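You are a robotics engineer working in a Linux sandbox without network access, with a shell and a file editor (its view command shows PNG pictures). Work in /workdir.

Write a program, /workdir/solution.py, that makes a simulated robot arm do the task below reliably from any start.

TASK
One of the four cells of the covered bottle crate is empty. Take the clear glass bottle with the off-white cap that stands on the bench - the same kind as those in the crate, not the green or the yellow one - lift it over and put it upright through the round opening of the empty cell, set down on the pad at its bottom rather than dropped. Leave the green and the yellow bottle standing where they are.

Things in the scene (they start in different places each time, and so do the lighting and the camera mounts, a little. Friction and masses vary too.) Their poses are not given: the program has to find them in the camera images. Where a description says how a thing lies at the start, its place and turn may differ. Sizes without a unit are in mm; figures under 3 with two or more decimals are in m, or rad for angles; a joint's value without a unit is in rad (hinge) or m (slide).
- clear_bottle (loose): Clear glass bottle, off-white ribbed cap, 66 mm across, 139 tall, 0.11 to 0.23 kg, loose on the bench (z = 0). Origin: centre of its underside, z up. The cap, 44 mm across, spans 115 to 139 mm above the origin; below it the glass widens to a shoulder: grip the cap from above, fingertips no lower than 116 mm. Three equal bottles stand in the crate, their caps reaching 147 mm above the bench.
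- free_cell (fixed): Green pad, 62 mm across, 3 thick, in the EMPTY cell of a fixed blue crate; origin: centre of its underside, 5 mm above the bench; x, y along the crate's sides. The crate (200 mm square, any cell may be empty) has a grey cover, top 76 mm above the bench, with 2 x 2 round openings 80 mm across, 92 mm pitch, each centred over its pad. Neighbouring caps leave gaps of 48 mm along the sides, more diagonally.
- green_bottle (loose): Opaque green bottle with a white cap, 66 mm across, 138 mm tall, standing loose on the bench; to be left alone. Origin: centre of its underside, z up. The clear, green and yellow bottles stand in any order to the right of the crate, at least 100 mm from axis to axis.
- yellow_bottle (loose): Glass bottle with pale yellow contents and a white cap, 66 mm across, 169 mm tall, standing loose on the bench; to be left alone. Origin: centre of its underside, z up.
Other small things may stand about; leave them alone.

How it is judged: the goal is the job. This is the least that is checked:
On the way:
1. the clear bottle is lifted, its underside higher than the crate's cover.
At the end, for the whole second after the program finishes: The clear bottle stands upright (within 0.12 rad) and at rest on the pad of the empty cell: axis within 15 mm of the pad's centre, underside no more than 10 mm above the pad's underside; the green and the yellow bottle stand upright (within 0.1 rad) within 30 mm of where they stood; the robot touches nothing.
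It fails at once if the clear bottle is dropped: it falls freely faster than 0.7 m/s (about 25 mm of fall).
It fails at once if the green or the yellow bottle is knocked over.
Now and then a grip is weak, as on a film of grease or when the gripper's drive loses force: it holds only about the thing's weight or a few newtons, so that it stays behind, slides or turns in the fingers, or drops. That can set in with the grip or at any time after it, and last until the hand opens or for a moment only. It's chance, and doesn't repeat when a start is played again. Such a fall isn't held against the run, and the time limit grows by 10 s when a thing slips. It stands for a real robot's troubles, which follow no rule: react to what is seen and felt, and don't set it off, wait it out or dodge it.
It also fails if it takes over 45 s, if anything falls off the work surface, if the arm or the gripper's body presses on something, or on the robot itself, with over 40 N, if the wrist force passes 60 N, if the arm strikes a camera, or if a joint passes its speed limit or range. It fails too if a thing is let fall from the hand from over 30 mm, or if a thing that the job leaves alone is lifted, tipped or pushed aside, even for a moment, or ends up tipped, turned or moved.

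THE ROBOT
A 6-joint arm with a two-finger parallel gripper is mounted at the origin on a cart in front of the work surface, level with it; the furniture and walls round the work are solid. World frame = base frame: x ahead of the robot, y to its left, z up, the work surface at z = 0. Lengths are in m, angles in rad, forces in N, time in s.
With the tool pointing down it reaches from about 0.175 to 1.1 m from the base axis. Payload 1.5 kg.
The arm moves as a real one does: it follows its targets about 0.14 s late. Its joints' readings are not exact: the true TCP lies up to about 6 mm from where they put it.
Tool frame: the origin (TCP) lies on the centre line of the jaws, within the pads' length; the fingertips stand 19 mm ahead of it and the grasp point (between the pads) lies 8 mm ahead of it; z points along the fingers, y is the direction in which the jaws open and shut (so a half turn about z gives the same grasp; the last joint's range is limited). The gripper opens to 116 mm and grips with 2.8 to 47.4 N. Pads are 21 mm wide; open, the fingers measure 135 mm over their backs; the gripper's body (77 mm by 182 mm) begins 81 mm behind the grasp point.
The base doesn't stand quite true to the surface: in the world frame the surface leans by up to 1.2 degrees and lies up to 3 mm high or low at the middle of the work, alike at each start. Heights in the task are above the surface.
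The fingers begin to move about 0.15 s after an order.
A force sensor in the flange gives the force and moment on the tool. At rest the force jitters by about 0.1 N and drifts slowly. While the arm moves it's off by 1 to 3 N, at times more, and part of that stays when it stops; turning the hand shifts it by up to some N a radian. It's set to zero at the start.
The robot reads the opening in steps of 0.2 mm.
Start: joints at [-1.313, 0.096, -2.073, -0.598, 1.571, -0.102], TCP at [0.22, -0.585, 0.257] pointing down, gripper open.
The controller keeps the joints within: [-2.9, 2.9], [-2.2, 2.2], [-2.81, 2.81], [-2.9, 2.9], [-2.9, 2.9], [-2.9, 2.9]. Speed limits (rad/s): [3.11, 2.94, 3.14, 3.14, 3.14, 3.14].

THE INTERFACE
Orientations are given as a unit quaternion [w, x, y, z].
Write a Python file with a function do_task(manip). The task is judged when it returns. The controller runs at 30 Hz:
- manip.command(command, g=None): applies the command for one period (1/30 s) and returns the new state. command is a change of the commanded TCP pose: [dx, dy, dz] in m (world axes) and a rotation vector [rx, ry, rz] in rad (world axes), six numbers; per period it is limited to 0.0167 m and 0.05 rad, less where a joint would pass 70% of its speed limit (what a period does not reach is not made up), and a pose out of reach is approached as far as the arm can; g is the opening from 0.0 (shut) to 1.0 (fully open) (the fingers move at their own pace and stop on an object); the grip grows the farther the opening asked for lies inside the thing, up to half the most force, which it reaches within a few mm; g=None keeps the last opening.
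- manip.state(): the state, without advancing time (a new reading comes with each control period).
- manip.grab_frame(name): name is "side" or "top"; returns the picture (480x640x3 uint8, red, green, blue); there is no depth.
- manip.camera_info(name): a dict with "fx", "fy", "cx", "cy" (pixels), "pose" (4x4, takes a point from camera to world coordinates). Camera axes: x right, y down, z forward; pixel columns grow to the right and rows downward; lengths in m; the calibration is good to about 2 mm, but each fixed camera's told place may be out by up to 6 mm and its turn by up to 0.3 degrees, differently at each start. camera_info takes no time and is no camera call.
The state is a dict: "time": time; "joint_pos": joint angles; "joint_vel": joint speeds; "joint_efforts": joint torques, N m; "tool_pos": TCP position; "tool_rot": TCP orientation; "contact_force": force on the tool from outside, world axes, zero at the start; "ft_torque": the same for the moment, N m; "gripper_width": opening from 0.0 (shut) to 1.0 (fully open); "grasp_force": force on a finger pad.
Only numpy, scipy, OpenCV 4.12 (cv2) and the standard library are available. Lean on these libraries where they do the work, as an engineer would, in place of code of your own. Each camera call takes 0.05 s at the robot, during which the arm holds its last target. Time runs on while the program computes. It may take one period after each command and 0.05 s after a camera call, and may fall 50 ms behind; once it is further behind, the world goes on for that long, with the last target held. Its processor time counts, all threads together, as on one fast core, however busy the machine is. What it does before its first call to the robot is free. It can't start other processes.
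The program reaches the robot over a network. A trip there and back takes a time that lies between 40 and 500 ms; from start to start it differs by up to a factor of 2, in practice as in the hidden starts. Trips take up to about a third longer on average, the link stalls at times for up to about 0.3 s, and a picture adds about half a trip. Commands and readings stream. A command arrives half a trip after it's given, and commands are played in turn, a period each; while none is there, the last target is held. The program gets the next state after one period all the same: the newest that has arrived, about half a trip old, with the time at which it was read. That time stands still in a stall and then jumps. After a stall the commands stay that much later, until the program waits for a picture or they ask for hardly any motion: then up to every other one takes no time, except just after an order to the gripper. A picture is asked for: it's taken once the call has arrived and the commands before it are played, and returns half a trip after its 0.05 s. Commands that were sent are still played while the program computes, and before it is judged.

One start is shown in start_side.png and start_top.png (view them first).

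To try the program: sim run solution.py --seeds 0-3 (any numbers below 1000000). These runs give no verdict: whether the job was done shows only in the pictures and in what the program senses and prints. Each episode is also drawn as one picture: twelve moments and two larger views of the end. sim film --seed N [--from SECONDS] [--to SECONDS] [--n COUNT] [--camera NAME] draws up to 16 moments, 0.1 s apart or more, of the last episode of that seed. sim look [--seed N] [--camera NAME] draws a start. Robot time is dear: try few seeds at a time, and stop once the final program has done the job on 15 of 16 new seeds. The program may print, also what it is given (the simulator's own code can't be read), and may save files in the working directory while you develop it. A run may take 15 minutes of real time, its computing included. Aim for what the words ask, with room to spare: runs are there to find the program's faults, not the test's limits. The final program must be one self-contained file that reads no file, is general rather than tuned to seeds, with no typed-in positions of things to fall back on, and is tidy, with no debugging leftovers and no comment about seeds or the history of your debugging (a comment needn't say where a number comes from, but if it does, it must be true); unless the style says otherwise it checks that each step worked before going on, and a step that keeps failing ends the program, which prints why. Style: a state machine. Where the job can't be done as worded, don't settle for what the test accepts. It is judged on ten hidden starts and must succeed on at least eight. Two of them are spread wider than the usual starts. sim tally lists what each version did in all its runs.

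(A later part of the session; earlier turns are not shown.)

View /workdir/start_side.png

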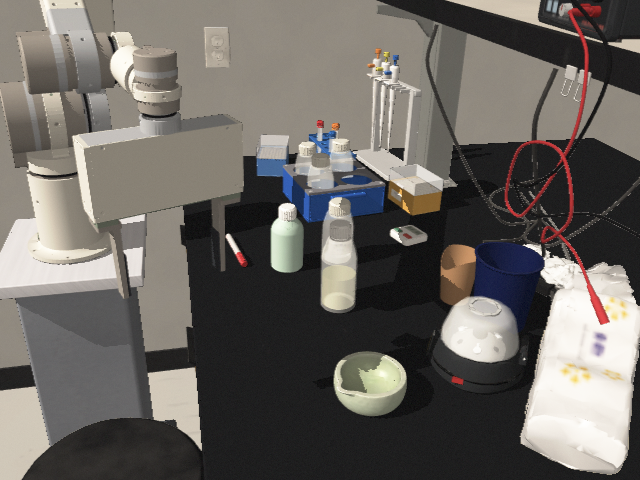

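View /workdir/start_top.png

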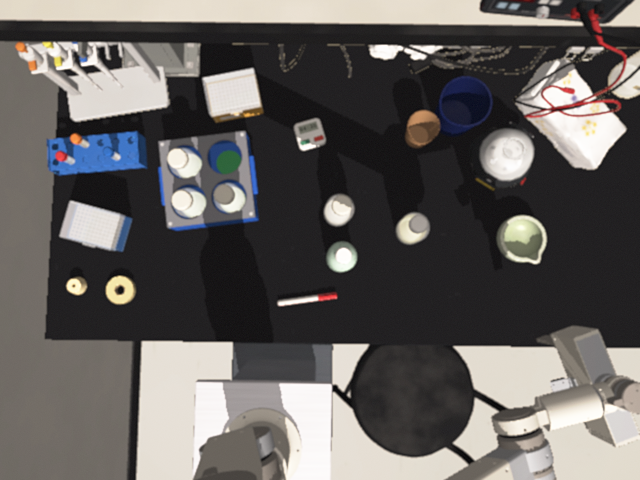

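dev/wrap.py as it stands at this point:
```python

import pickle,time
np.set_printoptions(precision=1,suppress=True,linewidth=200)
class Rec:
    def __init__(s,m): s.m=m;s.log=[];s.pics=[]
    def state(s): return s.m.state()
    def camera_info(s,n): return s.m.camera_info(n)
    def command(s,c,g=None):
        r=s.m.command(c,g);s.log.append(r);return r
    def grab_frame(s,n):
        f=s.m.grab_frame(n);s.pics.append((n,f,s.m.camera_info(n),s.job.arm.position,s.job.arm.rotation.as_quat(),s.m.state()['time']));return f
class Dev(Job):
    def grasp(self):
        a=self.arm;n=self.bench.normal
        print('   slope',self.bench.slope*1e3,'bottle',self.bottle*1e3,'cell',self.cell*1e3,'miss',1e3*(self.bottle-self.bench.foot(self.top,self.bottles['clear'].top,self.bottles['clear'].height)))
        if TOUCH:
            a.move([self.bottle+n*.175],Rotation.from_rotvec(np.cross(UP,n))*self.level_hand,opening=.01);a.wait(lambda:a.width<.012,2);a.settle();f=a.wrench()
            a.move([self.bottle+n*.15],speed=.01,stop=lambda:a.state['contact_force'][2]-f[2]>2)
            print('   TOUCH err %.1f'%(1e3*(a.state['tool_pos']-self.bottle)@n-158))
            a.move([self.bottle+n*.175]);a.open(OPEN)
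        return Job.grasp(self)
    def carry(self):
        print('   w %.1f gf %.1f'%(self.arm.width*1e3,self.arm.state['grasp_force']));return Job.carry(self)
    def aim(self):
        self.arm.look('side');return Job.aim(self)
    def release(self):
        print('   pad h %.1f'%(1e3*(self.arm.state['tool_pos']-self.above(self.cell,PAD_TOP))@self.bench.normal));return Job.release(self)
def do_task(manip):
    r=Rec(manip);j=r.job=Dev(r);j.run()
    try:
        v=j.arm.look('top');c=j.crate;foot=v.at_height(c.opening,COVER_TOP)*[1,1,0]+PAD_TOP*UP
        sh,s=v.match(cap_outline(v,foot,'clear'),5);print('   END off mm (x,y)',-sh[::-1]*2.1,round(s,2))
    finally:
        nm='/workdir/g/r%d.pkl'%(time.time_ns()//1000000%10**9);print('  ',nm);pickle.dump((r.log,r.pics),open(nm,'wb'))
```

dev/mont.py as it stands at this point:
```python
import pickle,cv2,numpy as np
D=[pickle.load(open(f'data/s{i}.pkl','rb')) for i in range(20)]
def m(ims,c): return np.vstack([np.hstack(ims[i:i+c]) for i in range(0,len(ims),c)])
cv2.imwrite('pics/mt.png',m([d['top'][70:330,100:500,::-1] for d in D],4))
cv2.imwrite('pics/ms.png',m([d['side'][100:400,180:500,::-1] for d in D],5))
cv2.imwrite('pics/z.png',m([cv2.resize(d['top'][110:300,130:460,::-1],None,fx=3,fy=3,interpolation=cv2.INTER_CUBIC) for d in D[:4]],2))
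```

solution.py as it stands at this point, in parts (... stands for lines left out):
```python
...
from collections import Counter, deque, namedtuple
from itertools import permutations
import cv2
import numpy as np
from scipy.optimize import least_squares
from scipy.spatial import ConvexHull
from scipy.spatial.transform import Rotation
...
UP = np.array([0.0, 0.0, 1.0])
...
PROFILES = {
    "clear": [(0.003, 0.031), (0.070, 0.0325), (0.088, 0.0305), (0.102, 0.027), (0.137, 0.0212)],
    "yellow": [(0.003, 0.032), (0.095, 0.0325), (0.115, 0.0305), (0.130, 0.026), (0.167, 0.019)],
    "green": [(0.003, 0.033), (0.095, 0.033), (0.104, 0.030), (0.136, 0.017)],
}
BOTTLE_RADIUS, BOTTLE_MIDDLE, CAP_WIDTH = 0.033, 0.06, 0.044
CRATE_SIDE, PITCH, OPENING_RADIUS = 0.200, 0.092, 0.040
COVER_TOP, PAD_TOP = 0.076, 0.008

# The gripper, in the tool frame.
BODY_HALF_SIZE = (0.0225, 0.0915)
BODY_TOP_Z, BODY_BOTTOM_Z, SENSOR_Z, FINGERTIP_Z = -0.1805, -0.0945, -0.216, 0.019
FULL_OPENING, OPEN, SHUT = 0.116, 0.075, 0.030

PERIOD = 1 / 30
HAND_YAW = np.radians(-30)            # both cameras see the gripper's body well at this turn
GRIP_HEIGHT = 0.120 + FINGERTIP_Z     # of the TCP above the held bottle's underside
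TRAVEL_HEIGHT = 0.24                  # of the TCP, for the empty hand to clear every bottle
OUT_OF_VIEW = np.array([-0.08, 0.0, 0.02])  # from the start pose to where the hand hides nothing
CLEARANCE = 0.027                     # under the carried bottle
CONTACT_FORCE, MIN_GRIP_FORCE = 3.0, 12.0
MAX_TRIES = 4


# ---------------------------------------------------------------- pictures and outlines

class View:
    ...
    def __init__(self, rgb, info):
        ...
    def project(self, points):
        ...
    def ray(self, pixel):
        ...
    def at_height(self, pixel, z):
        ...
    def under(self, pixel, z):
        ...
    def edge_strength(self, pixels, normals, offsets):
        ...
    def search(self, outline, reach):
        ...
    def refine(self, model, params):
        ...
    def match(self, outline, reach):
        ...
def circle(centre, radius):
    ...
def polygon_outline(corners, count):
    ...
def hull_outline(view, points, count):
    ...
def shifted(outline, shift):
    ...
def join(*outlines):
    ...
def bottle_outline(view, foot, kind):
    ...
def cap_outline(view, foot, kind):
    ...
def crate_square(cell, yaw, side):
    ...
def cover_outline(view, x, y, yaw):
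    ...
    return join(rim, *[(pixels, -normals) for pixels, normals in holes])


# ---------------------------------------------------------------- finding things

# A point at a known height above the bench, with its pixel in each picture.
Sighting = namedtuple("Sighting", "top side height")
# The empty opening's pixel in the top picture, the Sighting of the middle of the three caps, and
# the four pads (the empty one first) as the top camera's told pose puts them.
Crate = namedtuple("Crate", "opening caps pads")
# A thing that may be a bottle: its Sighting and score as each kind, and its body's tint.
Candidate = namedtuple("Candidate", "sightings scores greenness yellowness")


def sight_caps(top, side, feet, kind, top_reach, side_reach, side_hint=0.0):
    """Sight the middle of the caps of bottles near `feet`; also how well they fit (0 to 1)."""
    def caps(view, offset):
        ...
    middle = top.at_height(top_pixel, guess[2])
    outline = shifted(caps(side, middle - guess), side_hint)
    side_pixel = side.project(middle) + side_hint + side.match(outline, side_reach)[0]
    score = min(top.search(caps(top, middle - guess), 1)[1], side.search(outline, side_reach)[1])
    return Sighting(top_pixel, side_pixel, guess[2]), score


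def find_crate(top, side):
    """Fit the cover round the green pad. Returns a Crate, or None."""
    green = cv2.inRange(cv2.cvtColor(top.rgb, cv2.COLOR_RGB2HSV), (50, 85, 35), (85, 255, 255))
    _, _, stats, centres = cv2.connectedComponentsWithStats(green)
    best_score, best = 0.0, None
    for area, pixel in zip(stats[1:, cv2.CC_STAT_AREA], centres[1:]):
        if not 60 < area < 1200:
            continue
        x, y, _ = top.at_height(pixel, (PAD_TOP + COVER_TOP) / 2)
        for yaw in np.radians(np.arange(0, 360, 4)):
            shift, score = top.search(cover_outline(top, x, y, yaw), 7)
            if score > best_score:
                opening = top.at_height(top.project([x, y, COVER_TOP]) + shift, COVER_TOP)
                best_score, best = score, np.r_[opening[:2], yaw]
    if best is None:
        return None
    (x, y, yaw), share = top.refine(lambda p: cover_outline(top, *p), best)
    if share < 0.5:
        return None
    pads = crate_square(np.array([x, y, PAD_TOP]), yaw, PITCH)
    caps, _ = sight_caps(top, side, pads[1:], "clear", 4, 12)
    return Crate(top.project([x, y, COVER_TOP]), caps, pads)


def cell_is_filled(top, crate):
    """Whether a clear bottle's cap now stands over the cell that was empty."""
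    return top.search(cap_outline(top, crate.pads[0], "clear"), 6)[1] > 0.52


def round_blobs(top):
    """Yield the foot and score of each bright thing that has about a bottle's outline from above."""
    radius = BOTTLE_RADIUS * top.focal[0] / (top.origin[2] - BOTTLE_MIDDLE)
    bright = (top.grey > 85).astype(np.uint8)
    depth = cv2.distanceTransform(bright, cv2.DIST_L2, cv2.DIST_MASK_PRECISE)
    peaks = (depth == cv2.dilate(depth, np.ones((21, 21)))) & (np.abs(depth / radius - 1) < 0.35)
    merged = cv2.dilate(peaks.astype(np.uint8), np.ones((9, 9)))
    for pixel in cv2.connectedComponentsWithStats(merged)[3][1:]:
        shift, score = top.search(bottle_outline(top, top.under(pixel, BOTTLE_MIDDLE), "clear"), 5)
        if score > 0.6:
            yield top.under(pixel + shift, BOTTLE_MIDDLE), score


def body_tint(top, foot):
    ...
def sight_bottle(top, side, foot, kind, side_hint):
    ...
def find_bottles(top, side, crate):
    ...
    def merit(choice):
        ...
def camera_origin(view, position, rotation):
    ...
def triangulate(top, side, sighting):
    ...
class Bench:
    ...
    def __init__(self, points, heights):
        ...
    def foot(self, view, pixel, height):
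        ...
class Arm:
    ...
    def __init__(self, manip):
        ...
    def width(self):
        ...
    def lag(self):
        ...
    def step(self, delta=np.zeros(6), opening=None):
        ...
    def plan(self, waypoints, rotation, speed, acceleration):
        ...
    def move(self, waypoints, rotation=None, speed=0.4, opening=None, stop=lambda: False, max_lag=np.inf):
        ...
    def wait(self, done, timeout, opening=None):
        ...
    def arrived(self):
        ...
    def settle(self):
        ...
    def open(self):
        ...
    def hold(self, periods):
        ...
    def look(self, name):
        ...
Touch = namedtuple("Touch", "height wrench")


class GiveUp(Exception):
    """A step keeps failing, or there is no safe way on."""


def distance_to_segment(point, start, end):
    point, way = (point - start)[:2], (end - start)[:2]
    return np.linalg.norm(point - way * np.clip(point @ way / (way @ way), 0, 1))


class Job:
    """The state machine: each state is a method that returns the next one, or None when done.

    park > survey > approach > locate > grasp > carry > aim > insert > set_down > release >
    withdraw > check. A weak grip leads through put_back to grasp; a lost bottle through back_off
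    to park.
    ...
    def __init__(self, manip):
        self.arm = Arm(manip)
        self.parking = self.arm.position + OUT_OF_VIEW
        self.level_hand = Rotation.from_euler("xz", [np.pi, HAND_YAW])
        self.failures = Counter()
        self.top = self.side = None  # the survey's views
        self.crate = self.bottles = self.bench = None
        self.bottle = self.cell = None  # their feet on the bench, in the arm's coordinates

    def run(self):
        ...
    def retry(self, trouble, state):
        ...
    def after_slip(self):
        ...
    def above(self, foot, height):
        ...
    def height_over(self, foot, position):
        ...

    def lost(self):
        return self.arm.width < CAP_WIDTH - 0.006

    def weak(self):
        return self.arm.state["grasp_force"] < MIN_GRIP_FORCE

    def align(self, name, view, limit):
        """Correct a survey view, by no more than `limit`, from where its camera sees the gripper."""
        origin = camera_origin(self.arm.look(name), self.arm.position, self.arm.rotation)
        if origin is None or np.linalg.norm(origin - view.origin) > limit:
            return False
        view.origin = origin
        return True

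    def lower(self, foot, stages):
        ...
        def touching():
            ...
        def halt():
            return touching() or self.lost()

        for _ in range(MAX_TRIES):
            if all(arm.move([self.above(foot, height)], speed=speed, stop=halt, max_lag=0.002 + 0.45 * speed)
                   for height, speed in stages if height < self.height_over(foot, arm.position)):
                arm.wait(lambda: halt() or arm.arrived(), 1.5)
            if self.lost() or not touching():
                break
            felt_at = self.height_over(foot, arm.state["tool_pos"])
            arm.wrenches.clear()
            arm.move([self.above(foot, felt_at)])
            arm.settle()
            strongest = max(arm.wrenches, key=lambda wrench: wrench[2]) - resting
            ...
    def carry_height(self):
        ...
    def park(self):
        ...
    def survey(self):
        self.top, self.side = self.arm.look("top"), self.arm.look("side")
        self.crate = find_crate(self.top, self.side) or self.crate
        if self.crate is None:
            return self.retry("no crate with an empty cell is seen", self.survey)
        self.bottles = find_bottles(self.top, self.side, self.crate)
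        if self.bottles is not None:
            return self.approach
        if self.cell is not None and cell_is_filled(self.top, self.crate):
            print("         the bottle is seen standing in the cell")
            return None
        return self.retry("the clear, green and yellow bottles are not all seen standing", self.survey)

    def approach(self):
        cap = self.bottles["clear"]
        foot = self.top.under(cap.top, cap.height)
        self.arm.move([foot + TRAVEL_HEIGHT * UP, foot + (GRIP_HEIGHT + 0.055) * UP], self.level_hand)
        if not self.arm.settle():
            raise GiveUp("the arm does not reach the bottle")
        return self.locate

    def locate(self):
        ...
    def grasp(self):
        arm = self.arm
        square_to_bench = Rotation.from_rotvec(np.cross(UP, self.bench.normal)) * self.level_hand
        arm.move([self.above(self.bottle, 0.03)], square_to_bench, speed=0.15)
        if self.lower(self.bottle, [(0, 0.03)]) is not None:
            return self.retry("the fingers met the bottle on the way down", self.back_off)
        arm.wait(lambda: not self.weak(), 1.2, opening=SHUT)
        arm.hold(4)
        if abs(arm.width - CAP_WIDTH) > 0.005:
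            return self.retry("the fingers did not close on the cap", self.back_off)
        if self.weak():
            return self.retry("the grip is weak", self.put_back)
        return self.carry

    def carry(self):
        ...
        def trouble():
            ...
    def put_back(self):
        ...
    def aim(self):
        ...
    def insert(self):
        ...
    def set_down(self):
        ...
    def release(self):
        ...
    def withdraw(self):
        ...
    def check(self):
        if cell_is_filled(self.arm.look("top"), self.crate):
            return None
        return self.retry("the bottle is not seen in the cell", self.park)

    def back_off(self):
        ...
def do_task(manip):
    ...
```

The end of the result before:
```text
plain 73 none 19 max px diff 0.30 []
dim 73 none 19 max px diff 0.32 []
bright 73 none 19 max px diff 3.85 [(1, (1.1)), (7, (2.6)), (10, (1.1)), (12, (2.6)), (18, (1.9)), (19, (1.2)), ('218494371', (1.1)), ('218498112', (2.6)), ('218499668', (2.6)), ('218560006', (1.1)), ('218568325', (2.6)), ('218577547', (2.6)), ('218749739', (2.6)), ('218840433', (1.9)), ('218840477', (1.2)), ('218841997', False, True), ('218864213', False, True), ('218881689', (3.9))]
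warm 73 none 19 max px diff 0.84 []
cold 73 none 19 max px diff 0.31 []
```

```bash
cd /workdir; cat > dev/fault.py <<'E'

_cmd=Rec.command
def command(s,c,g=None):
    j=s.job
    ph=getattr(j,'phase',None)
    h=None if j.cell is None else j.height_over(j.cell,j.arm.position)
    if not hasattr(s,'k') and ((FAULT=='cell' and ph=='insert' and h<.085) or (FAULT in('lift','weak') and ph=='carry' and h>.02)): s.k=0;print('   FAULT')
    if hasattr(s,'k'):
        s.k+=1
        if FAULT!='weak':
            if s.k<5: g=.047/.116
            if s.k==5: g=SHUT/.116
    r=_cmd(s,c,g)
    if FAULT=='weak' and 0<getattr(s,'k',0)<40: r=dict(r,grasp_force=5.)
    return r
Rec.command=command
_c=Dev.carry;_i=Dev.insert;_a=Dev.aim
def carry(self): self.phase='carry';return _c(self)
def insert(self): self.phase='insert';print('   cell',self.cell*1e3);return _i(self)
def aim(self):
    r=_a(self)
    if FAULT=='rim': self.cell=self.cell+OFF
    return r
Dev.carry=carry;Dev.insert=insert;Dev.aim=aim
E
r(){ (cat solution.py; echo "TOUCH=False;FAULT='$1';OFF=np.array($3)"; cat dev/wrap.py dev/fault.py) > dev/run.py; sim run dev/run.py --seeds $2 | grep -Ev "slope|gf|approach|locate|drawn|pkl|1 run"; }
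r rim 26 "[.009,-.009,0]"; r rim 27 "[-.013,-.005,0]"; r cell 28 0; r lift 29 0; r weak 30 0
```

```text
seed 26: ran (23.42 s, 0.23 s of it while the program computed)
  peaks (forces smoothed over 0.04 s; joint_speed as a share of its limit): {'wrist_N': 17.09, 'joint_speed': 0.3}
  printed:
      0.0 s  park
      1.0 s  survey
      3.7 s  grasp
      6.9 s  carry
     10.8 s  aim
     10.8 s  insert
       cell [418.7 175.2   2.1]
     14.4 s  set_down
     18.5 s  release
       pad h -0.2
     19.1 s  withdraw
     21.6 s  check
    done: the bottle stands in the cell
       END off mm (x,y) [ 0.4 -6.5] 0.95
seed 27: ran (29.04 s, 0.25 s of it while the program computed)
  peaks (forces smoothed over 0.04 s; joint_speed as a share of its limit): {'wrist_N': 7.98, 'joint_speed': 0.28}
  printed:
      0.0 s  park
      1.0 s  survey
      3.7 s  grasp
      6.8 s  carry
      9.5 s  aim
      9.5 s  insert
       cell [438.4  75.8   3.2]
             the bottle met the cover
     13.6 s  insert
       cell [436.6  80.5   3.2]
             the bottle met the cover
     16.9 s  insert
       cell [441.5  81.5   3.2]
     20.1 s  set_down
     24.3 s  release
       pad h -1.0
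     24.9 s  withdraw
     27.3 s  check
    done: the bottle stands in the cell
       END off mm (x,y) [ 1.  -2.7] 0.92
seed 28: ran (17.41 s, 0.49 s of it while the program computed)
  peaks (forces smoothed over 0.04 s; joint_speed as a share of its limit): {'wrist_N': 2.97, 'joint_speed': 0.33}
  printed:
      0.0 s  park
      1.0 s  survey
      4.4 s  grasp
      7.5 s  carry
      9.7 s  aim
      9.7 s  insert
       cell [491.6 106.3   1.8]
       FAULT
             the bottle slipped out of the hand
     11.8 s  back_off
     12.3 s  park
     15.2 s  survey
             the bottle is seen standing in the cell
    done: the bottle stands in the cell
       END off mm (x,y) [-12.2 -12.1] 0.9
seed 29: ran (34.56 s, 0.48 s of it while the program computed)
  peaks (forces smoothed over 0.04 s; joint_speed as a share of its limit): {'wrist_N': 11.45, 'joint_speed': 0.23}
  printed:
      0.0 s  park
      1.0 s  survey
      4.0 s  grasp
      7.3 s  carry
       FAULT
             the bottle slipped out of the hand
      8.2 s  back_off
      8.4 s  park
     10.6 s  survey
     13.9 s  grasp
     17.1 s  carry
     21.3 s  aim
     21.3 s  insert
       cell [541.4 174.2   5.4]
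     24.9 s  set_down
     29.6 s  release
       pad h -2.9
     30.1 s  withdraw
     32.6 s  check
    done: the bottle stands in the cell
       END off mm (x,y) [-1.5 -0.4] 1.0
seed 30: ran (35.74 s, 0.5 s of it while the program computed)
  peaks (forces smoothed over 0.04 s; joint_speed as a share of its limit): {'wrist_N': 19.05, 'joint_speed': 0.23}
  printed:
      0.0 s  park
      1.1 s  survey
      4.1 s  grasp
      7.2 s  carry
       FAULT
             the grip is weak
      7.7 s  put_back
     11.8 s  back_off
     12.7 s  park
     14.9 s  survey
     18.1 s  grasp
     21.3 s  carry
     23.7 s  aim
     23.7 s  insert
       cell [555.   85.2   2.6]
     27.1 s  set_down
     31.0 s  release
       pad h 1.0
     31.5 s  withdraw
     34.0 s  check
    done: the bottle stands in the cell
       END off mm (x,y) [1.4 1.5] 0.85
```

```bash
cd /workdir; ls -t g/r*.pkl | head -5; python3 - <<'E'
import pickle,glob,os,numpy as np,cv2
np.set_printoptions(precision=2,suppress=True,linewidth=200)
F=sorted(glob.glob('g/r*.pkl'),key=os.path.getmtime)[-5:]
L,P=pickle.load(open(F[1],'rb'))
for s in [s for s in L if 10.6<s['time']<10.8 or 11.9<s['time']<13.5 or 15.3<s['time']<16.6][::2]: print('%.2f'%s['time'],s['tool_pos']*1e3,s['contact_force'],s['ft_torque'])
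L,P=pickle.load(open(F[2],'rb'))
t=[p for p in P if p[0]=='top'];s=[p for p in P if p[0]=='side']
z=lambda a:cv2.resize(a[...,::-1],None,fx=4,fy=4,interpolation=cv2.INTER_CUBIC)
cv2.imwrite('pics/a.png',np.hstack([z(t[0][1][140:300,140:300]),z(t[-1][1][140:300,140:300]),z(s[-1][1][110:270,230:390])]))
E
```

View /workdir/pics/a.png

```text
g/r219798406.pkl
g/r219762668.pkl
g/r219723299.pkl
g/r219696353.pkl
g/r219652356.pkl
10.62 [439.34  79.54 239.2 ] [ 0.02  1.66 -1.57] [ 0.07 -0.03  0.02]
10.69 [439.62  79.06 239.35] [ 0.02  1.97 -1.59] [ 0.09 -0.01  0.01]
10.77 [439.91  78.71 239.42] [ 0.04  2.34 -1.31] [ 0.09 -0.02  0.02]
11.93 [439.07  78.   220.01] [ 0.18  2.1  -1.05] [ 0.09 -0.03  0.  ]
11.99 [439.37  78.02 219.24] [0.18 2.4  1.7 ] [ 0.16 -0.06  0.02]
12.06 [440.02  78.04 218.86] [0.69 2.64 2.96] [ 0.2  -0.12  0.01]
12.13 [440.32  78.06 218.05] [0.47 2.45 3.43] [ 0.21 -0.12  0.01]
12.19 [440.14  78.05 216.97] [0.09 2.38 3.63] [ 0.21 -0.14  0.01]
12.25 [439.77  78.04 215.95] [0.39 2.5  4.09] [ 0.27 -0.15  0.01]
12.32 [439.61  78.04 215.66] [0.38 2.93 3.71] [ 0.27 -0.18 -0.  ]
12.39 [439.59  78.04 215.64] [0.39 2.8  3.76] [ 0.28 -0.18  0.  ]
12.46 [438.86  78.03 215.63] [0.92 3.35 4.16] [ 0.38 -0.25  0.  ]
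12.53 [437.81  78.01 215.79] [1.1  3.18 1.58] [ 0.52 -0.32  0.01]
12.60 [437.11  77.94 216.16] [ 0.74  2.7  -0.29] [ 0.32 -0.18  0.01]
12.65 [436.88  77.93 216.38] [ 0.52  2.21 -0.59] [ 0.24 -0.15 -0.  ]
12.72 [436.73  77.9  216.64] [-0.02  1.77 -0.32] [ 0.06 -0.02  0.02]
12.79 [436.66  77.88 216.8 ] [ 0.17  1.61 -1.12] [0.04 0.   0.01]
12.86 [436.6   77.89 216.9 ] [ 0.02  1.76 -1.08] [ 0.07 -0.02  0.  ]
12.93 [436.7   77.9  217.12] [-0.07  1.69 -1.5 ] [ 0.09 -0.01  0.01]
13.00 [437.37  77.92 217.92] [-0.14  1.91 -1.37] [ 0.08 -0.02 -0.  ]
13.07 [438.04  77.94 218.68] [-0.17  1.63 -1.35] [ 0.09 -0.02  0.  ]
13.13 [438.47  77.95 219.18] [ 0.02  1.79 -1.48] [ 0.09 -0.02  0.01]
13.19 [438.65  77.97 219.4 ] [ 0.3   1.79 -1.62] [ 0.08 -0.02 -0.  ]
13.27 [438.75  77.97 219.53] [ 0.23  1.69 -1.73] [ 0.08 -0.02  0.02]
13.28 [438.76  77.97 219.54] [ 0.1   2.01 -1.58] [ 0.09 -0.01  0.  ]
13.28 [438.76  77.97 219.54] [ 0.1   2.01 -1.58] [ 0.09 -0.01  0.  ]
13.46 [438.69  77.98 220.93] [ 0.16  1.78 -1.69] [0.09 0.01 0.01]
15.32 [437.27  82.82 225.56] [-0.2   1.64 -1.28] [ 0.07 -0.01 -0.  ]
15.40 [437.25  82.81 224.23] [ 0.12  1.67 -1.08] [ 0.1  -0.    0.01]
15.44 [437.26  82.81 223.57] [-0.01  1.66 -0.91] [0.08 0.01 0.01]
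15.53 [437.25  82.82 222.25] [-0.38  1.84 -1.36] [0.08 0.01 0.01]
15.59 [437.24  82.81 221.17] [-0.2   1.68 -1.27] [ 0.08 -0.01  0.  ]
15.66 [437.24  82.81 220.12] [-0.49  1.65 -1.2 ] [ 0.07 -0.01  0.01]
15.72 [437.23  82.82 219.05] [ 0.29  1.78 -0.73] [ 0.08 -0.01  0.01]
15.79 [437.23  82.81 218.  ] [-0.09  1.85 -1.02] [ 0.09 -0.01  0.02]
15.86 [437.23  82.81 216.93] [-0.16  1.96 -0.96] [ 0.09 -0.01  0.01]
15.93 [437.22  82.81 215.87] [-0.36  1.95 -1.31] [ 0.08 -0.01  0.01]
15.99 [437.57  82.85 215.15] [0.13 2.15 1.24] [ 0.16 -0.13  0.01]
16.06 [438.23  82.86 214.77] [0.42 1.68 3.98] [ 0.07 -0.15  0.02]
16.12 [438.78  82.88 214.33] [0.43 1.51 4.94] [ 0.04 -0.2   0.03]
16.19 [439.04  82.88 213.58] [0.91 1.29 6.44] [ 0.   -0.27  0.03]
16.26 [439.33  82.9  213.1 ] [1.41 1.27 7.87] [-0.05 -0.31  0.04]
16.32 [439.38  82.89 213.06] [1.48 1.25 8.02] [-0.05 -0.31  0.04]
16.38 [439.37  82.9  213.06] [1.39 1.46 8.05] [-0.04 -0.3   0.03]
16.46 [439.07  82.89 213.11] [1.46 1.92 7.14] [ 0.02 -0.36  0.03]
16.52 [438.43  82.89 213.21] [1.14 2.26 6.17] [ 0.2  -0.41  0.01]
16.58 [437.96  82.88 213.32] [1.34 2.76 5.12] [ 0.3  -0.44  0.01]
```

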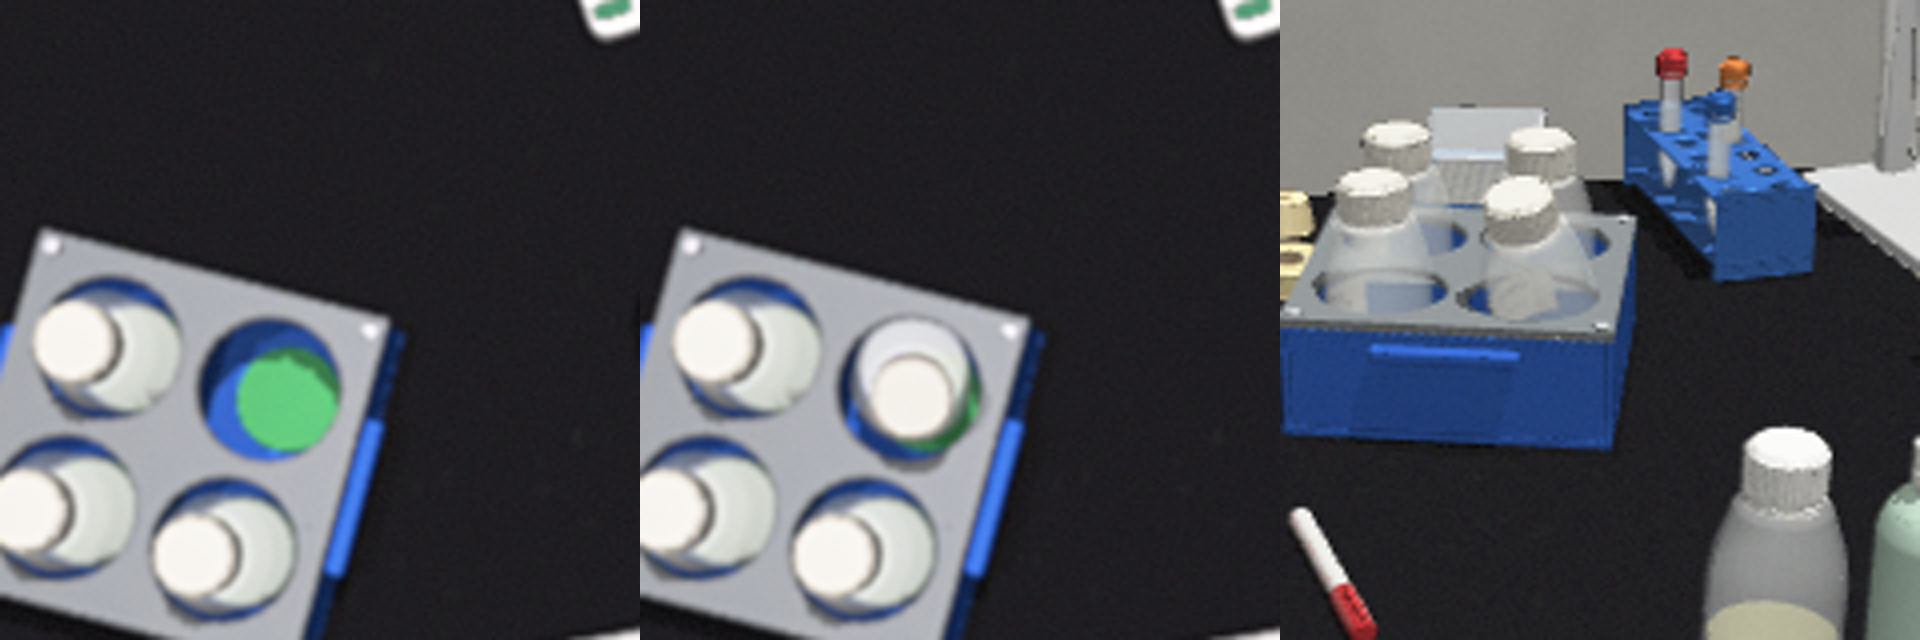

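```bash
cd /workdir; python3 - <<'E'
s=open('solution.py').read()
def rep(a,b):
    global s
    assert s.count(a)==1,a
    s=s.replace(a,b)
a=s.index("def cell_is_filled");b=s.index("def round_blobs")
s=s[:a]+'''def cap_in_cell(top, crate):
    """How far off centre a clear bottle's cap is over the cell that was empty; None if none is there."""
    outline = cap_outline(top, crate.pads[0], "clear")
    if top.search(outline, 12)[1] < 0.55:
        return None
    centred = crate.pads[0] + PROFILES["clear"][-1][0] * UP
    return top.at_height(top.project(centred) + top.match(outline, 12)[0], centred[2]) - centred


'''+s[b:]
rep("find_crate(self.top, self.side) or self.crate","self.crate or find_crate(self.top, self.side)")
rep('''        if self.cell is not None and cell_is_filled(self.top, self.crate):
            print("         the bottle is seen standing in the cell")
            return None
''','''        self.lean = None if self.cell is None else cap_in_cell(self.top, self.crate)
        if self.lean is not None:
            return self.retry("the bottle fell into the cell", self.reseat)
''')
rep('''        if cell_is_filled(self.arm.look("top"), self.crate):
            return None
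        return self.retry("the bottle is not seen in the cell", self.park)
''','''        self.lean = cap_in_cell(self.arm.look("top"), self.crate)
        if self.lean is None:
            return self.retry("the bottle is not seen in the cell", self.park)
        if np.linalg.norm(self.lean) > 0.011:
            return self.retry("the bottle leans in the cell", self.reseat)
        return None

    def reseat(self):
        """Take the bottle in the cell with the jaws along its lean, which straightens it as it lifts."""
        arm = self.arm
        foot = self.cell + self.lean
        yaw = np.arctan2(self.lean[1], self.lean[0]) % np.pi - np.pi / 2
        arm.move([np.r_[foot[:2], TRAVEL_HEIGHT], self.above(foot, PAD_TOP + 0.045)],
                 self.square_hand(yaw), opening=NARROW)
        arm.settle()
        if self.lower(foot, [(PAD_TOP + 0.002, 0.025)]) is not None:
            return self.retry("the fingers met the bottle in the cell", self.withdraw)
        if not self.grip():
            arm.open()
            return self.retry("the fingers did not close on the cap in the cell", self.withdraw)
        arm.move([self.above(self.cell, PAD_TOP + 0.03)], speed=0.04, stop=self.lost)
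        arm.settle()
        return self.after_slip() if self.lost() else self.set_down
''')
rep("FULL_OPENING, OPEN, SHUT = 0.116, 0.075, 0.030","FULL_OPENING, OPEN, NARROW, SHUT = 0.116, 0.075, 0.064, 0.030")
rep('''  # their feet on the bench, in the arm's coordinates
''','''  # their feet on the bench, in the arm's coordinates
        self.lean = None  # the cap's offset from the cell's axis
''')
rep('''        square_to_bench = Rotation.from_rotvec(np.cross(UP, self.bench.normal)) * self.level_hand
        arm.move([self.above(self.bottle, 0.03)], square_to_bench, speed=0.15)
''','''        arm.move([self.above(self.bottle, 0.03)], self.square_hand(HAND_YAW), speed=0.15)
''')
rep('''        arm.wait(lambda: not self.weak(), 1.2, opening=SHUT)
        arm.hold(4)
        if abs(arm.width - CAP_WIDTH) > 0.005:
''','''        if not self.grip():
''')
rep('''    def align(self''','''    def grip(self):
        """Close the fingers; whether they stopped at about the cap's width."""
        self.arm.wait(lambda: not self.weak(), 1.2, opening=SHUT)
        self.arm.hold(4)
        return not self.lost() and self.arm.width < CAP_WIDTH + 0.008

    def square_hand(self, yaw):
        """The hand pointing straight at the bench."""
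        return Rotation.from_rotvec(np.cross(UP, self.bench.normal)) * hand_down(yaw)

    def align(self''')
rep('''        self.level_hand = Rotation.from_euler("xz", [np.pi, HAND_YAW])
''','')
rep('''foot + (GRIP_HEIGHT + 0.055) * UP], self.level_hand)''','''foot + (GRIP_HEIGHT + 0.055) * UP], hand_down(HAND_YAW))''')
rep('''def distance_to_segment(''','''def hand_down(yaw):
    return Rotation.from_euler("xz", [np.pi, yaw])


def distance_to_segment(''')
rep("max(arm.wrenches, key=lambda wrench: wrench[2]) - resting","np.mean(sorted(arm.wrenches, key=lambda wrench: wrench[2])[-5:], axis=0) - resting")
rep('''A weak grip leads through put_back to grasp; a lost bottle through back_off
    to park.''','''A weak grip leads to put_back and a lost bottle through back_off to park,
    for another try; a bottle that fell into the cell or leans there leads to reseat.''')
open('solution.py','w').write(s)
s=open('dev/wrap.py').read()
s=s.replace("    def aim(self):\n        self.arm.look('side');return Job.aim(self)\n","").replace("'clear'),5)","'clear'),12)")
open('dev/wrap.py','w').write(s)
E
python3 - <<'E'
import pickle,numpy as np
from solution import *
a=[]
for i in range(20):
    d=pickle.load(open(f'data/s{i}.pkl','rb'));top,side=View(d['top'],d['top_info']),View(d['side'],d['side_info']);c=find_crate(top,side)
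    a.append([top.search(cap_outline(top,f,'clear'),12)[1] for f in c.pads])
a=np.array(a);print('empty max',a[:,0].max(),'filled min',a[:,1:].min())
E
r(){ (cat solution.py; echo "TOUCH=False;FAULT='$1';OFF=np.array($3)"; cat dev/wrap.py dev/fault.py) > dev/run.py; sim run dev/run.py --seeds $2 | grep -Ev "slope|gf|approach|locate|pkl| run$"; }
r cell 28,31,32 0 2>&1 || true
```

```text
empty max 0.5627102318630721 filled min 0.6191851728423787
seed 28: ran (39.44 s, 0.36 s of it while the program computed)
  peaks (forces smoothed over 0.04 s; joint_speed as a share of its limit): {'wrist_N': 27.22, 'joint_speed': 0.38}
  printed:
      0.0 s  park
      1.0 s  survey
      4.4 s  grasp
      7.5 s  carry
      9.7 s  aim
      9.7 s  insert
       cell [491.4 107.1   1.8]
       FAULT
             the bottle slipped out of the hand
     11.6 s  back_off
     12.1 s  park
     14.9 s  survey
             the bottle fell into the cell
     14.9 s  reseat
     22.9 s  set_down
             the bottle does not come to stand on the pad
     25.1 s  aim
     25.1 s  insert
       cell [491.8 105.5   1.8]
             the bottle met the cover
     28.5 s  insert
       cell [486.8 105.7   1.8]
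     31.5 s  set_down
     34.6 s  release
       pad h 6.9
     35.2 s  withdraw
     37.6 s  check
    done: the bottle stands in the cell
       END off mm (x,y) [2.9 7.7] 1.0
seed 31: ran (30.86 s, 0.36 s of it while the program computed)
  peaks (forces smoothed over 0.04 s; joint_speed as a share of its limit): {'wrist_N': 10.02, 'joint_speed': 0.38}
  printed:
      0.0 s  park
      1.0 s  survey
      4.1 s  grasp
      7.2 s  carry
     10.1 s  aim
     10.1 s  insert
       cell [562.8  -5.8   3. ]
       FAULT
             the bottle slipped out of the hand
     12.2 s  back_off
     12.6 s  park
     15.3 s  survey
             the bottle fell into the cell
     15.3 s  reseat
     23.0 s  set_down
     26.2 s  release
       pad h 2.7
     26.7 s  withdraw
     29.1 s  check
    done: the bottle stands in the cell
       END off mm (x,y) [ 1.5 -0. ] 0.95
seed 32: ran (19.76 s, 0.51 s of it while the program computed)
  peaks (forces smoothed over 0.04 s; joint_speed as a share of its limit): {'wrist_N': 3.11, 'joint_speed': 0.3}
  printed:
      0.0 s  park
      1.0 s  survey
      4.3 s  grasp
      7.7 s  carry
     10.7 s  aim
     10.7 s  insert
       cell [559.5 116.    3.8]
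       FAULT
             the bottle slipped out of the hand
     12.6 s  back_off
     13.1 s  park
     16.0 s  survey
             the clear, green and yellow bottles are not all seen standing
     16.0 s  survey
             the clear, green and yellow bottles are not all seen standing
     16.0 s  survey
             the clear, green and yellow bottles are not all seen standing
     16.0 s  survey
             the clear, green and yellow bottles are not all seen standing
    giving up: the clear, green and yellow bottles are not all seen standing (4 times)
       END off mm (x,y) [ 3.7 -7.9] 0.45
seed 28 drawn, picture: /workdir/pics/film_62_28.png
seed 31 drawn, picture: /workdir/pics/film_62_31.png
seed 32 drawn, picture: /workdir/pics/film_62_32.png
```

```bash
cd /workdir; python3 - <<'E'
import pickle,glob,os,numpy as np,cv2
F=sorted(glob.glob('g/r*.pkl'),key=os.path.getmtime)[-3:];o=[]
z=lambda a:cv2.resize(a[...,::-1],None,fx=3,fy=3,interpolation=cv2.INTER_CUBIC)
for f in F:
    L,P=pickle.load(open(f,'rb'));print(f,L[-1]['time'])
    t=[p for p in P if p[0]=='top' and p[5]>14];s=[p for p in P if p[0]=='side' and p[5]>14]
    o.append(np.hstack([z(t[0][1][130:290,140:340]),z(s[0][1][110:270,220:420]),z(t[-1][1][130:290,140:340])]))
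cv2.imwrite('pics/a.png',np.vstack(o))
E
```

View /workdir/pics/a.png

```text
g/r219889447.pkl 16.0167
g/r219891602.pkl 29.125
g/r219901720.pkl 37.5833
```

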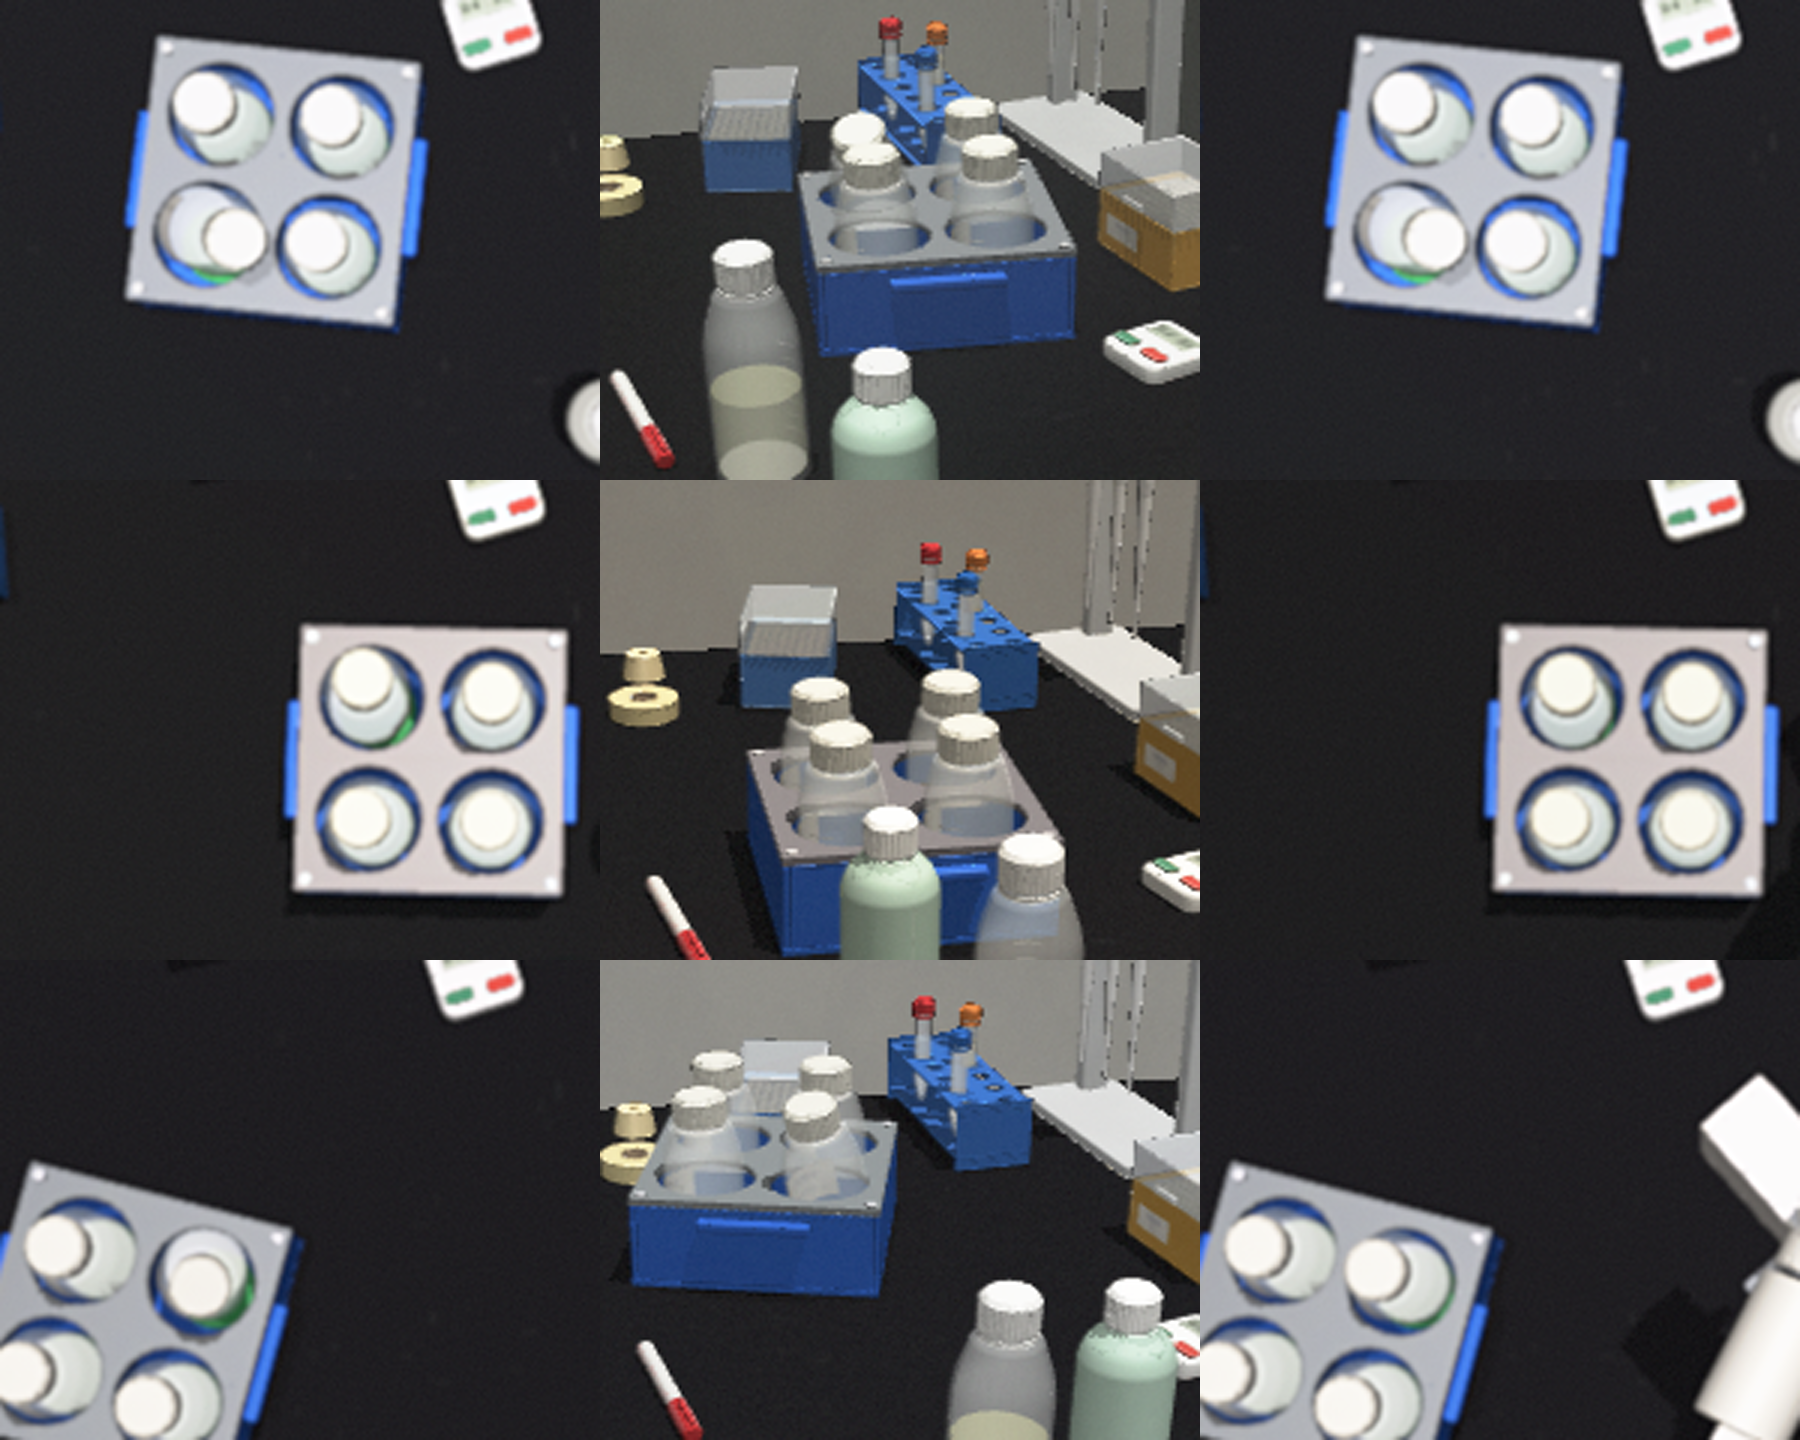

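```bash
cd /workdir; python3 - <<'E'
s=open('solution.py').read()
def rep(a,b):
    global s
    assert s.count(a)==1,a
    s=s.replace(a,b)
a=s.index("def cap_in_cell");b=s.index("def round_blobs")
s=s[:a]+'''def cap_in_cell(top, crate):
    """How far off centre a clear bottle's cap is over the cell that was empty; None if none is there."""
    pad_showing = cv2.getRectSubPix(pad_green(top), (40, 40), tuple(crate.opening)).sum() / 255
    outline = cap_outline(top, crate.pads[0], "clear")
    if pad_showing > 0.6 * crate.pad_area or top.search(outline, 19)[1] < 0.5:
        return None
    centred = crate.pads[0] + PROFILES["clear"][-1][0] * UP
    return top.at_height(top.project(centred) + top.match(outline, 19)[0], centred[2]) - centred


'''+s[b:]
rep('''def find_crate(top, side):
    """Fit the cover round the green pad. Returns a Crate, or None."""
    green = cv2.inRange(cv2.cvtColor(top.rgb, cv2.COLOR_RGB2HSV), (50, 85, 35), (85, 255, 255))
    _, _, stats, centres = cv2.connectedComponentsWithStats(green)
    best_score, best = 0.0, None
''','''def pad_green(top):
    return cv2.inRange(cv2.cvtColor(top.rgb, cv2.COLOR_RGB2HSV), (50, 85, 35), (85, 255, 255))


def find_crate(top, side):
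    """Fit the cover round the green pad. Returns a Crate, or None."""
    _, _, stats, centres = cv2.connectedComponentsWithStats(pad_green(top))
    best_score, best, pad_area = 0.0, None, 0
''')
rep("best_score, best = score, np.r_[opening[:2], yaw]","best_score, best, pad_area = score, np.r_[opening[:2], yaw], area")
rep("Crate(top.project([x, y, COVER_TOP]), caps, pads)","Crate(top.project([x, y, COVER_TOP]), pad_area, caps, pads)")
rep('''# The empty opening's pixel in the top picture, the Sighting of the middle of the three caps, and
# the four pads (the empty one first) as the top camera's told pose puts them.
Crate = namedtuple("Crate", "opening caps pads")''','''# The empty opening's pixel and its pad's area in the top picture, the Sighting of the middle of the
# three caps, and the four pads (the empty one first) as the top camera's told pose puts them.
Crate = namedtuple("Crate", "opening pad_area caps pads")''')
rep('''with the jaws along its lean, which straightens it as it lifts."""''','''with the hand leaning as it does, and lift it upright."""''')
rep('''        yaw = np.arctan2(self.lean[1], self.lean[0]) % np.pi - np.pi / 2
        arm.move([np.r_[foot[:2], TRAVEL_HEIGHT], self.above(foot, PAD_TOP + 0.045)],
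                 self.square_hand(yaw), opening=NARROW)
''','''        upright = leaning = self.square_hand(HAND_YAW)
        if np.linalg.norm(self.lean) > MAX_UPRIGHT_OFFSET:
            upright = self.square_hand((np.arctan2(self.lean[1], self.lean[0]) + np.pi / 2) % np.pi - np.pi / 2)
            cap_over_cover = self.crate.caps.height - COVER_TOP
            leaning = Rotation.align_vectors([self.lean + cap_over_cover * UP], [UP])[0] * upright
        arm.move([np.r_[foot[:2], TRAVEL_HEIGHT], self.above(foot, PAD_TOP + 0.045)], leaning, opening=NARROW)
''')
rep("PAD_TOP + 0.03)], speed=0.04, stop=self.lost)","PAD_TOP + 0.03)], upright, speed=0.04, stop=self.lost)")
rep("np.linalg.norm(self.lean) > 0.011","np.linalg.norm(self.lean) > MAX_UPRIGHT_OFFSET")
rep("CONTACT_FORCE, MIN","MAX_UPRIGHT_OFFSET = 0.011            # a cap further off the cell's axis means that the bottle leans\nCONTACT_FORCE, MIN")
open('solution.py','w').write(s)
E
python3 - <<'E'
import pickle,numpy as np,glob,os
from solution import *
np.set_printoptions(precision=0,suppress=True,linewidth=200)
for f in sorted(glob.glob('g/r*.pkl'),key=os.path.getmtime):
    P=pickle.load(open(f,'rb'))[1];top,side=View(*P[0][1:3]),View(*P[1][1:3]);c=find_crate(top,side)
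    e=View(*[p for p in P if p[0]=='top'][-1][1:3]);l=cap_in_cell(e,c)
    print(cap_in_cell(top,c),c.pad_area,int(cv2.getRectSubPix(pad_green(e),(40,40),tuple(c.opening)).sum()/255),None if l is None else l[:2]*1e3,end=' | ')
E
r(){ (cat solution.py; echo "TOUCH=False;FAULT='$1';OFF=np.array($3)"; cat dev/wrap.py dev/fault.py) > dev/run.py; sim run dev/run.py --seeds $2 | grep -Ev "slope|gf|approach|locate|pkl| run$"; }
echo; r cell 28,32 0
```

```text
None 461 0 [-5. -5.] | None 503 0 [-2. -2.] | None 501 0 [-3.  1.] | None 485 0 [-0. -1.] | None 506 1 [-2. -0.] | None 520 0 [ 1. -0.] | None 475 0 [-1.  0.] | None 401 0 [0. 2.] | None 501 0 [-1.  0.] | None 521 1 [-1.  0.] | None 505 31 [1. 2.] | None 488 15 [1. 2.] | None 475 475 None | None 521 521 None | None 501 500 None | None 401 400 None | None 488 487 None | None 505 505 None | None 401 401 None | None 485 1 [-0.  1.] | None 437 0 [-1. -1.] | None 454 0 [-2.  2.] | None 530 2 [-0.  2.] | None 494 0 [-4. -5.] | None 436 0 [1. 1.] | None 518 9 [-2.  2.] | None 490 0 [-2.  1.] | None 488 1 [1. 2.] | None 521 0 [0. 3.] | None 476 20 [8. 3.] | None 470 0 [0. 1.] | None 464 0 [ 0. -7.] | None 488 0 [ 1. -3.] | None 504 62 [-12. -12.] | None 456 1 [-2. -0.] | None 456 1 [1. 2.] | None 490 28 [-13. -32.] | None 491 6 [ 2. -0.] | None 504 20 [3. 8.] | 
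seed 28: ran (43.73 s, 0.34 s of it while the program computed)
  peaks (forces smoothed over 0.04 s; joint_speed as a share of its limit): {'wrist_N': 19.69, 'joint_speed': 0.33}
  printed:
      0.0 s  park
      1.0 s  survey
      4.4 s  grasp
      7.6 s  carry
      9.7 s  aim
      9.7 s  insert
       cell [491.3 107.1   1.8]
       FAULT
             the bottle slipped out of the hand
     11.7 s  back_off
     12.1 s  park
     14.9 s  survey
             the bottle fell into the cell
     14.9 s  reseat
     23.0 s  set_down
             the bottle does not come to stand on the pad
     28.9 s  aim
     28.9 s  insert
       cell [491.6 106.2   1.8]
             the bottle met the cover
     32.5 s  insert
       cell [487.3 103.7   1.8]
     35.6 s  set_down
     38.9 s  release
       pad h 4.4
     39.5 s  withdraw
     42.0 s  check
    done: the bottle stands in the cell
       END off mm (x,y) [0.9 9.4] 1.0
seed 32: ran (33.3 s, 0.37 s of it while the program computed)
  peaks (forces smoothed over 0.04 s; joint_speed as a share of its limit): {'wrist_N': 12.58, 'joint_speed': 0.3}
  printed:
      0.0 s  park
      1.0 s  survey
      4.3 s  grasp
      7.7 s  carry
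     10.7 s  aim
     10.7 s  insert
       cell [559.5 116.    3.8]
       FAULT
             the bottle slipped out of the hand
     12.6 s  back_off
     13.1 s  park
     16.0 s  survey
             the bottle fell into the cell
     16.0 s  reseat
     24.8 s  set_down
     28.2 s  release
       pad h 2.9
     29.0 s  withdraw
     31.4 s  check
    done: the bottle stands in the cell
       END off mm (x,y) [ 2.4 -2.8] 1.0
seed 28 drawn, picture: /workdir/pics/film_64_28.png
seed 32 drawn, picture: /workdir/pics/film_64_32.png
```

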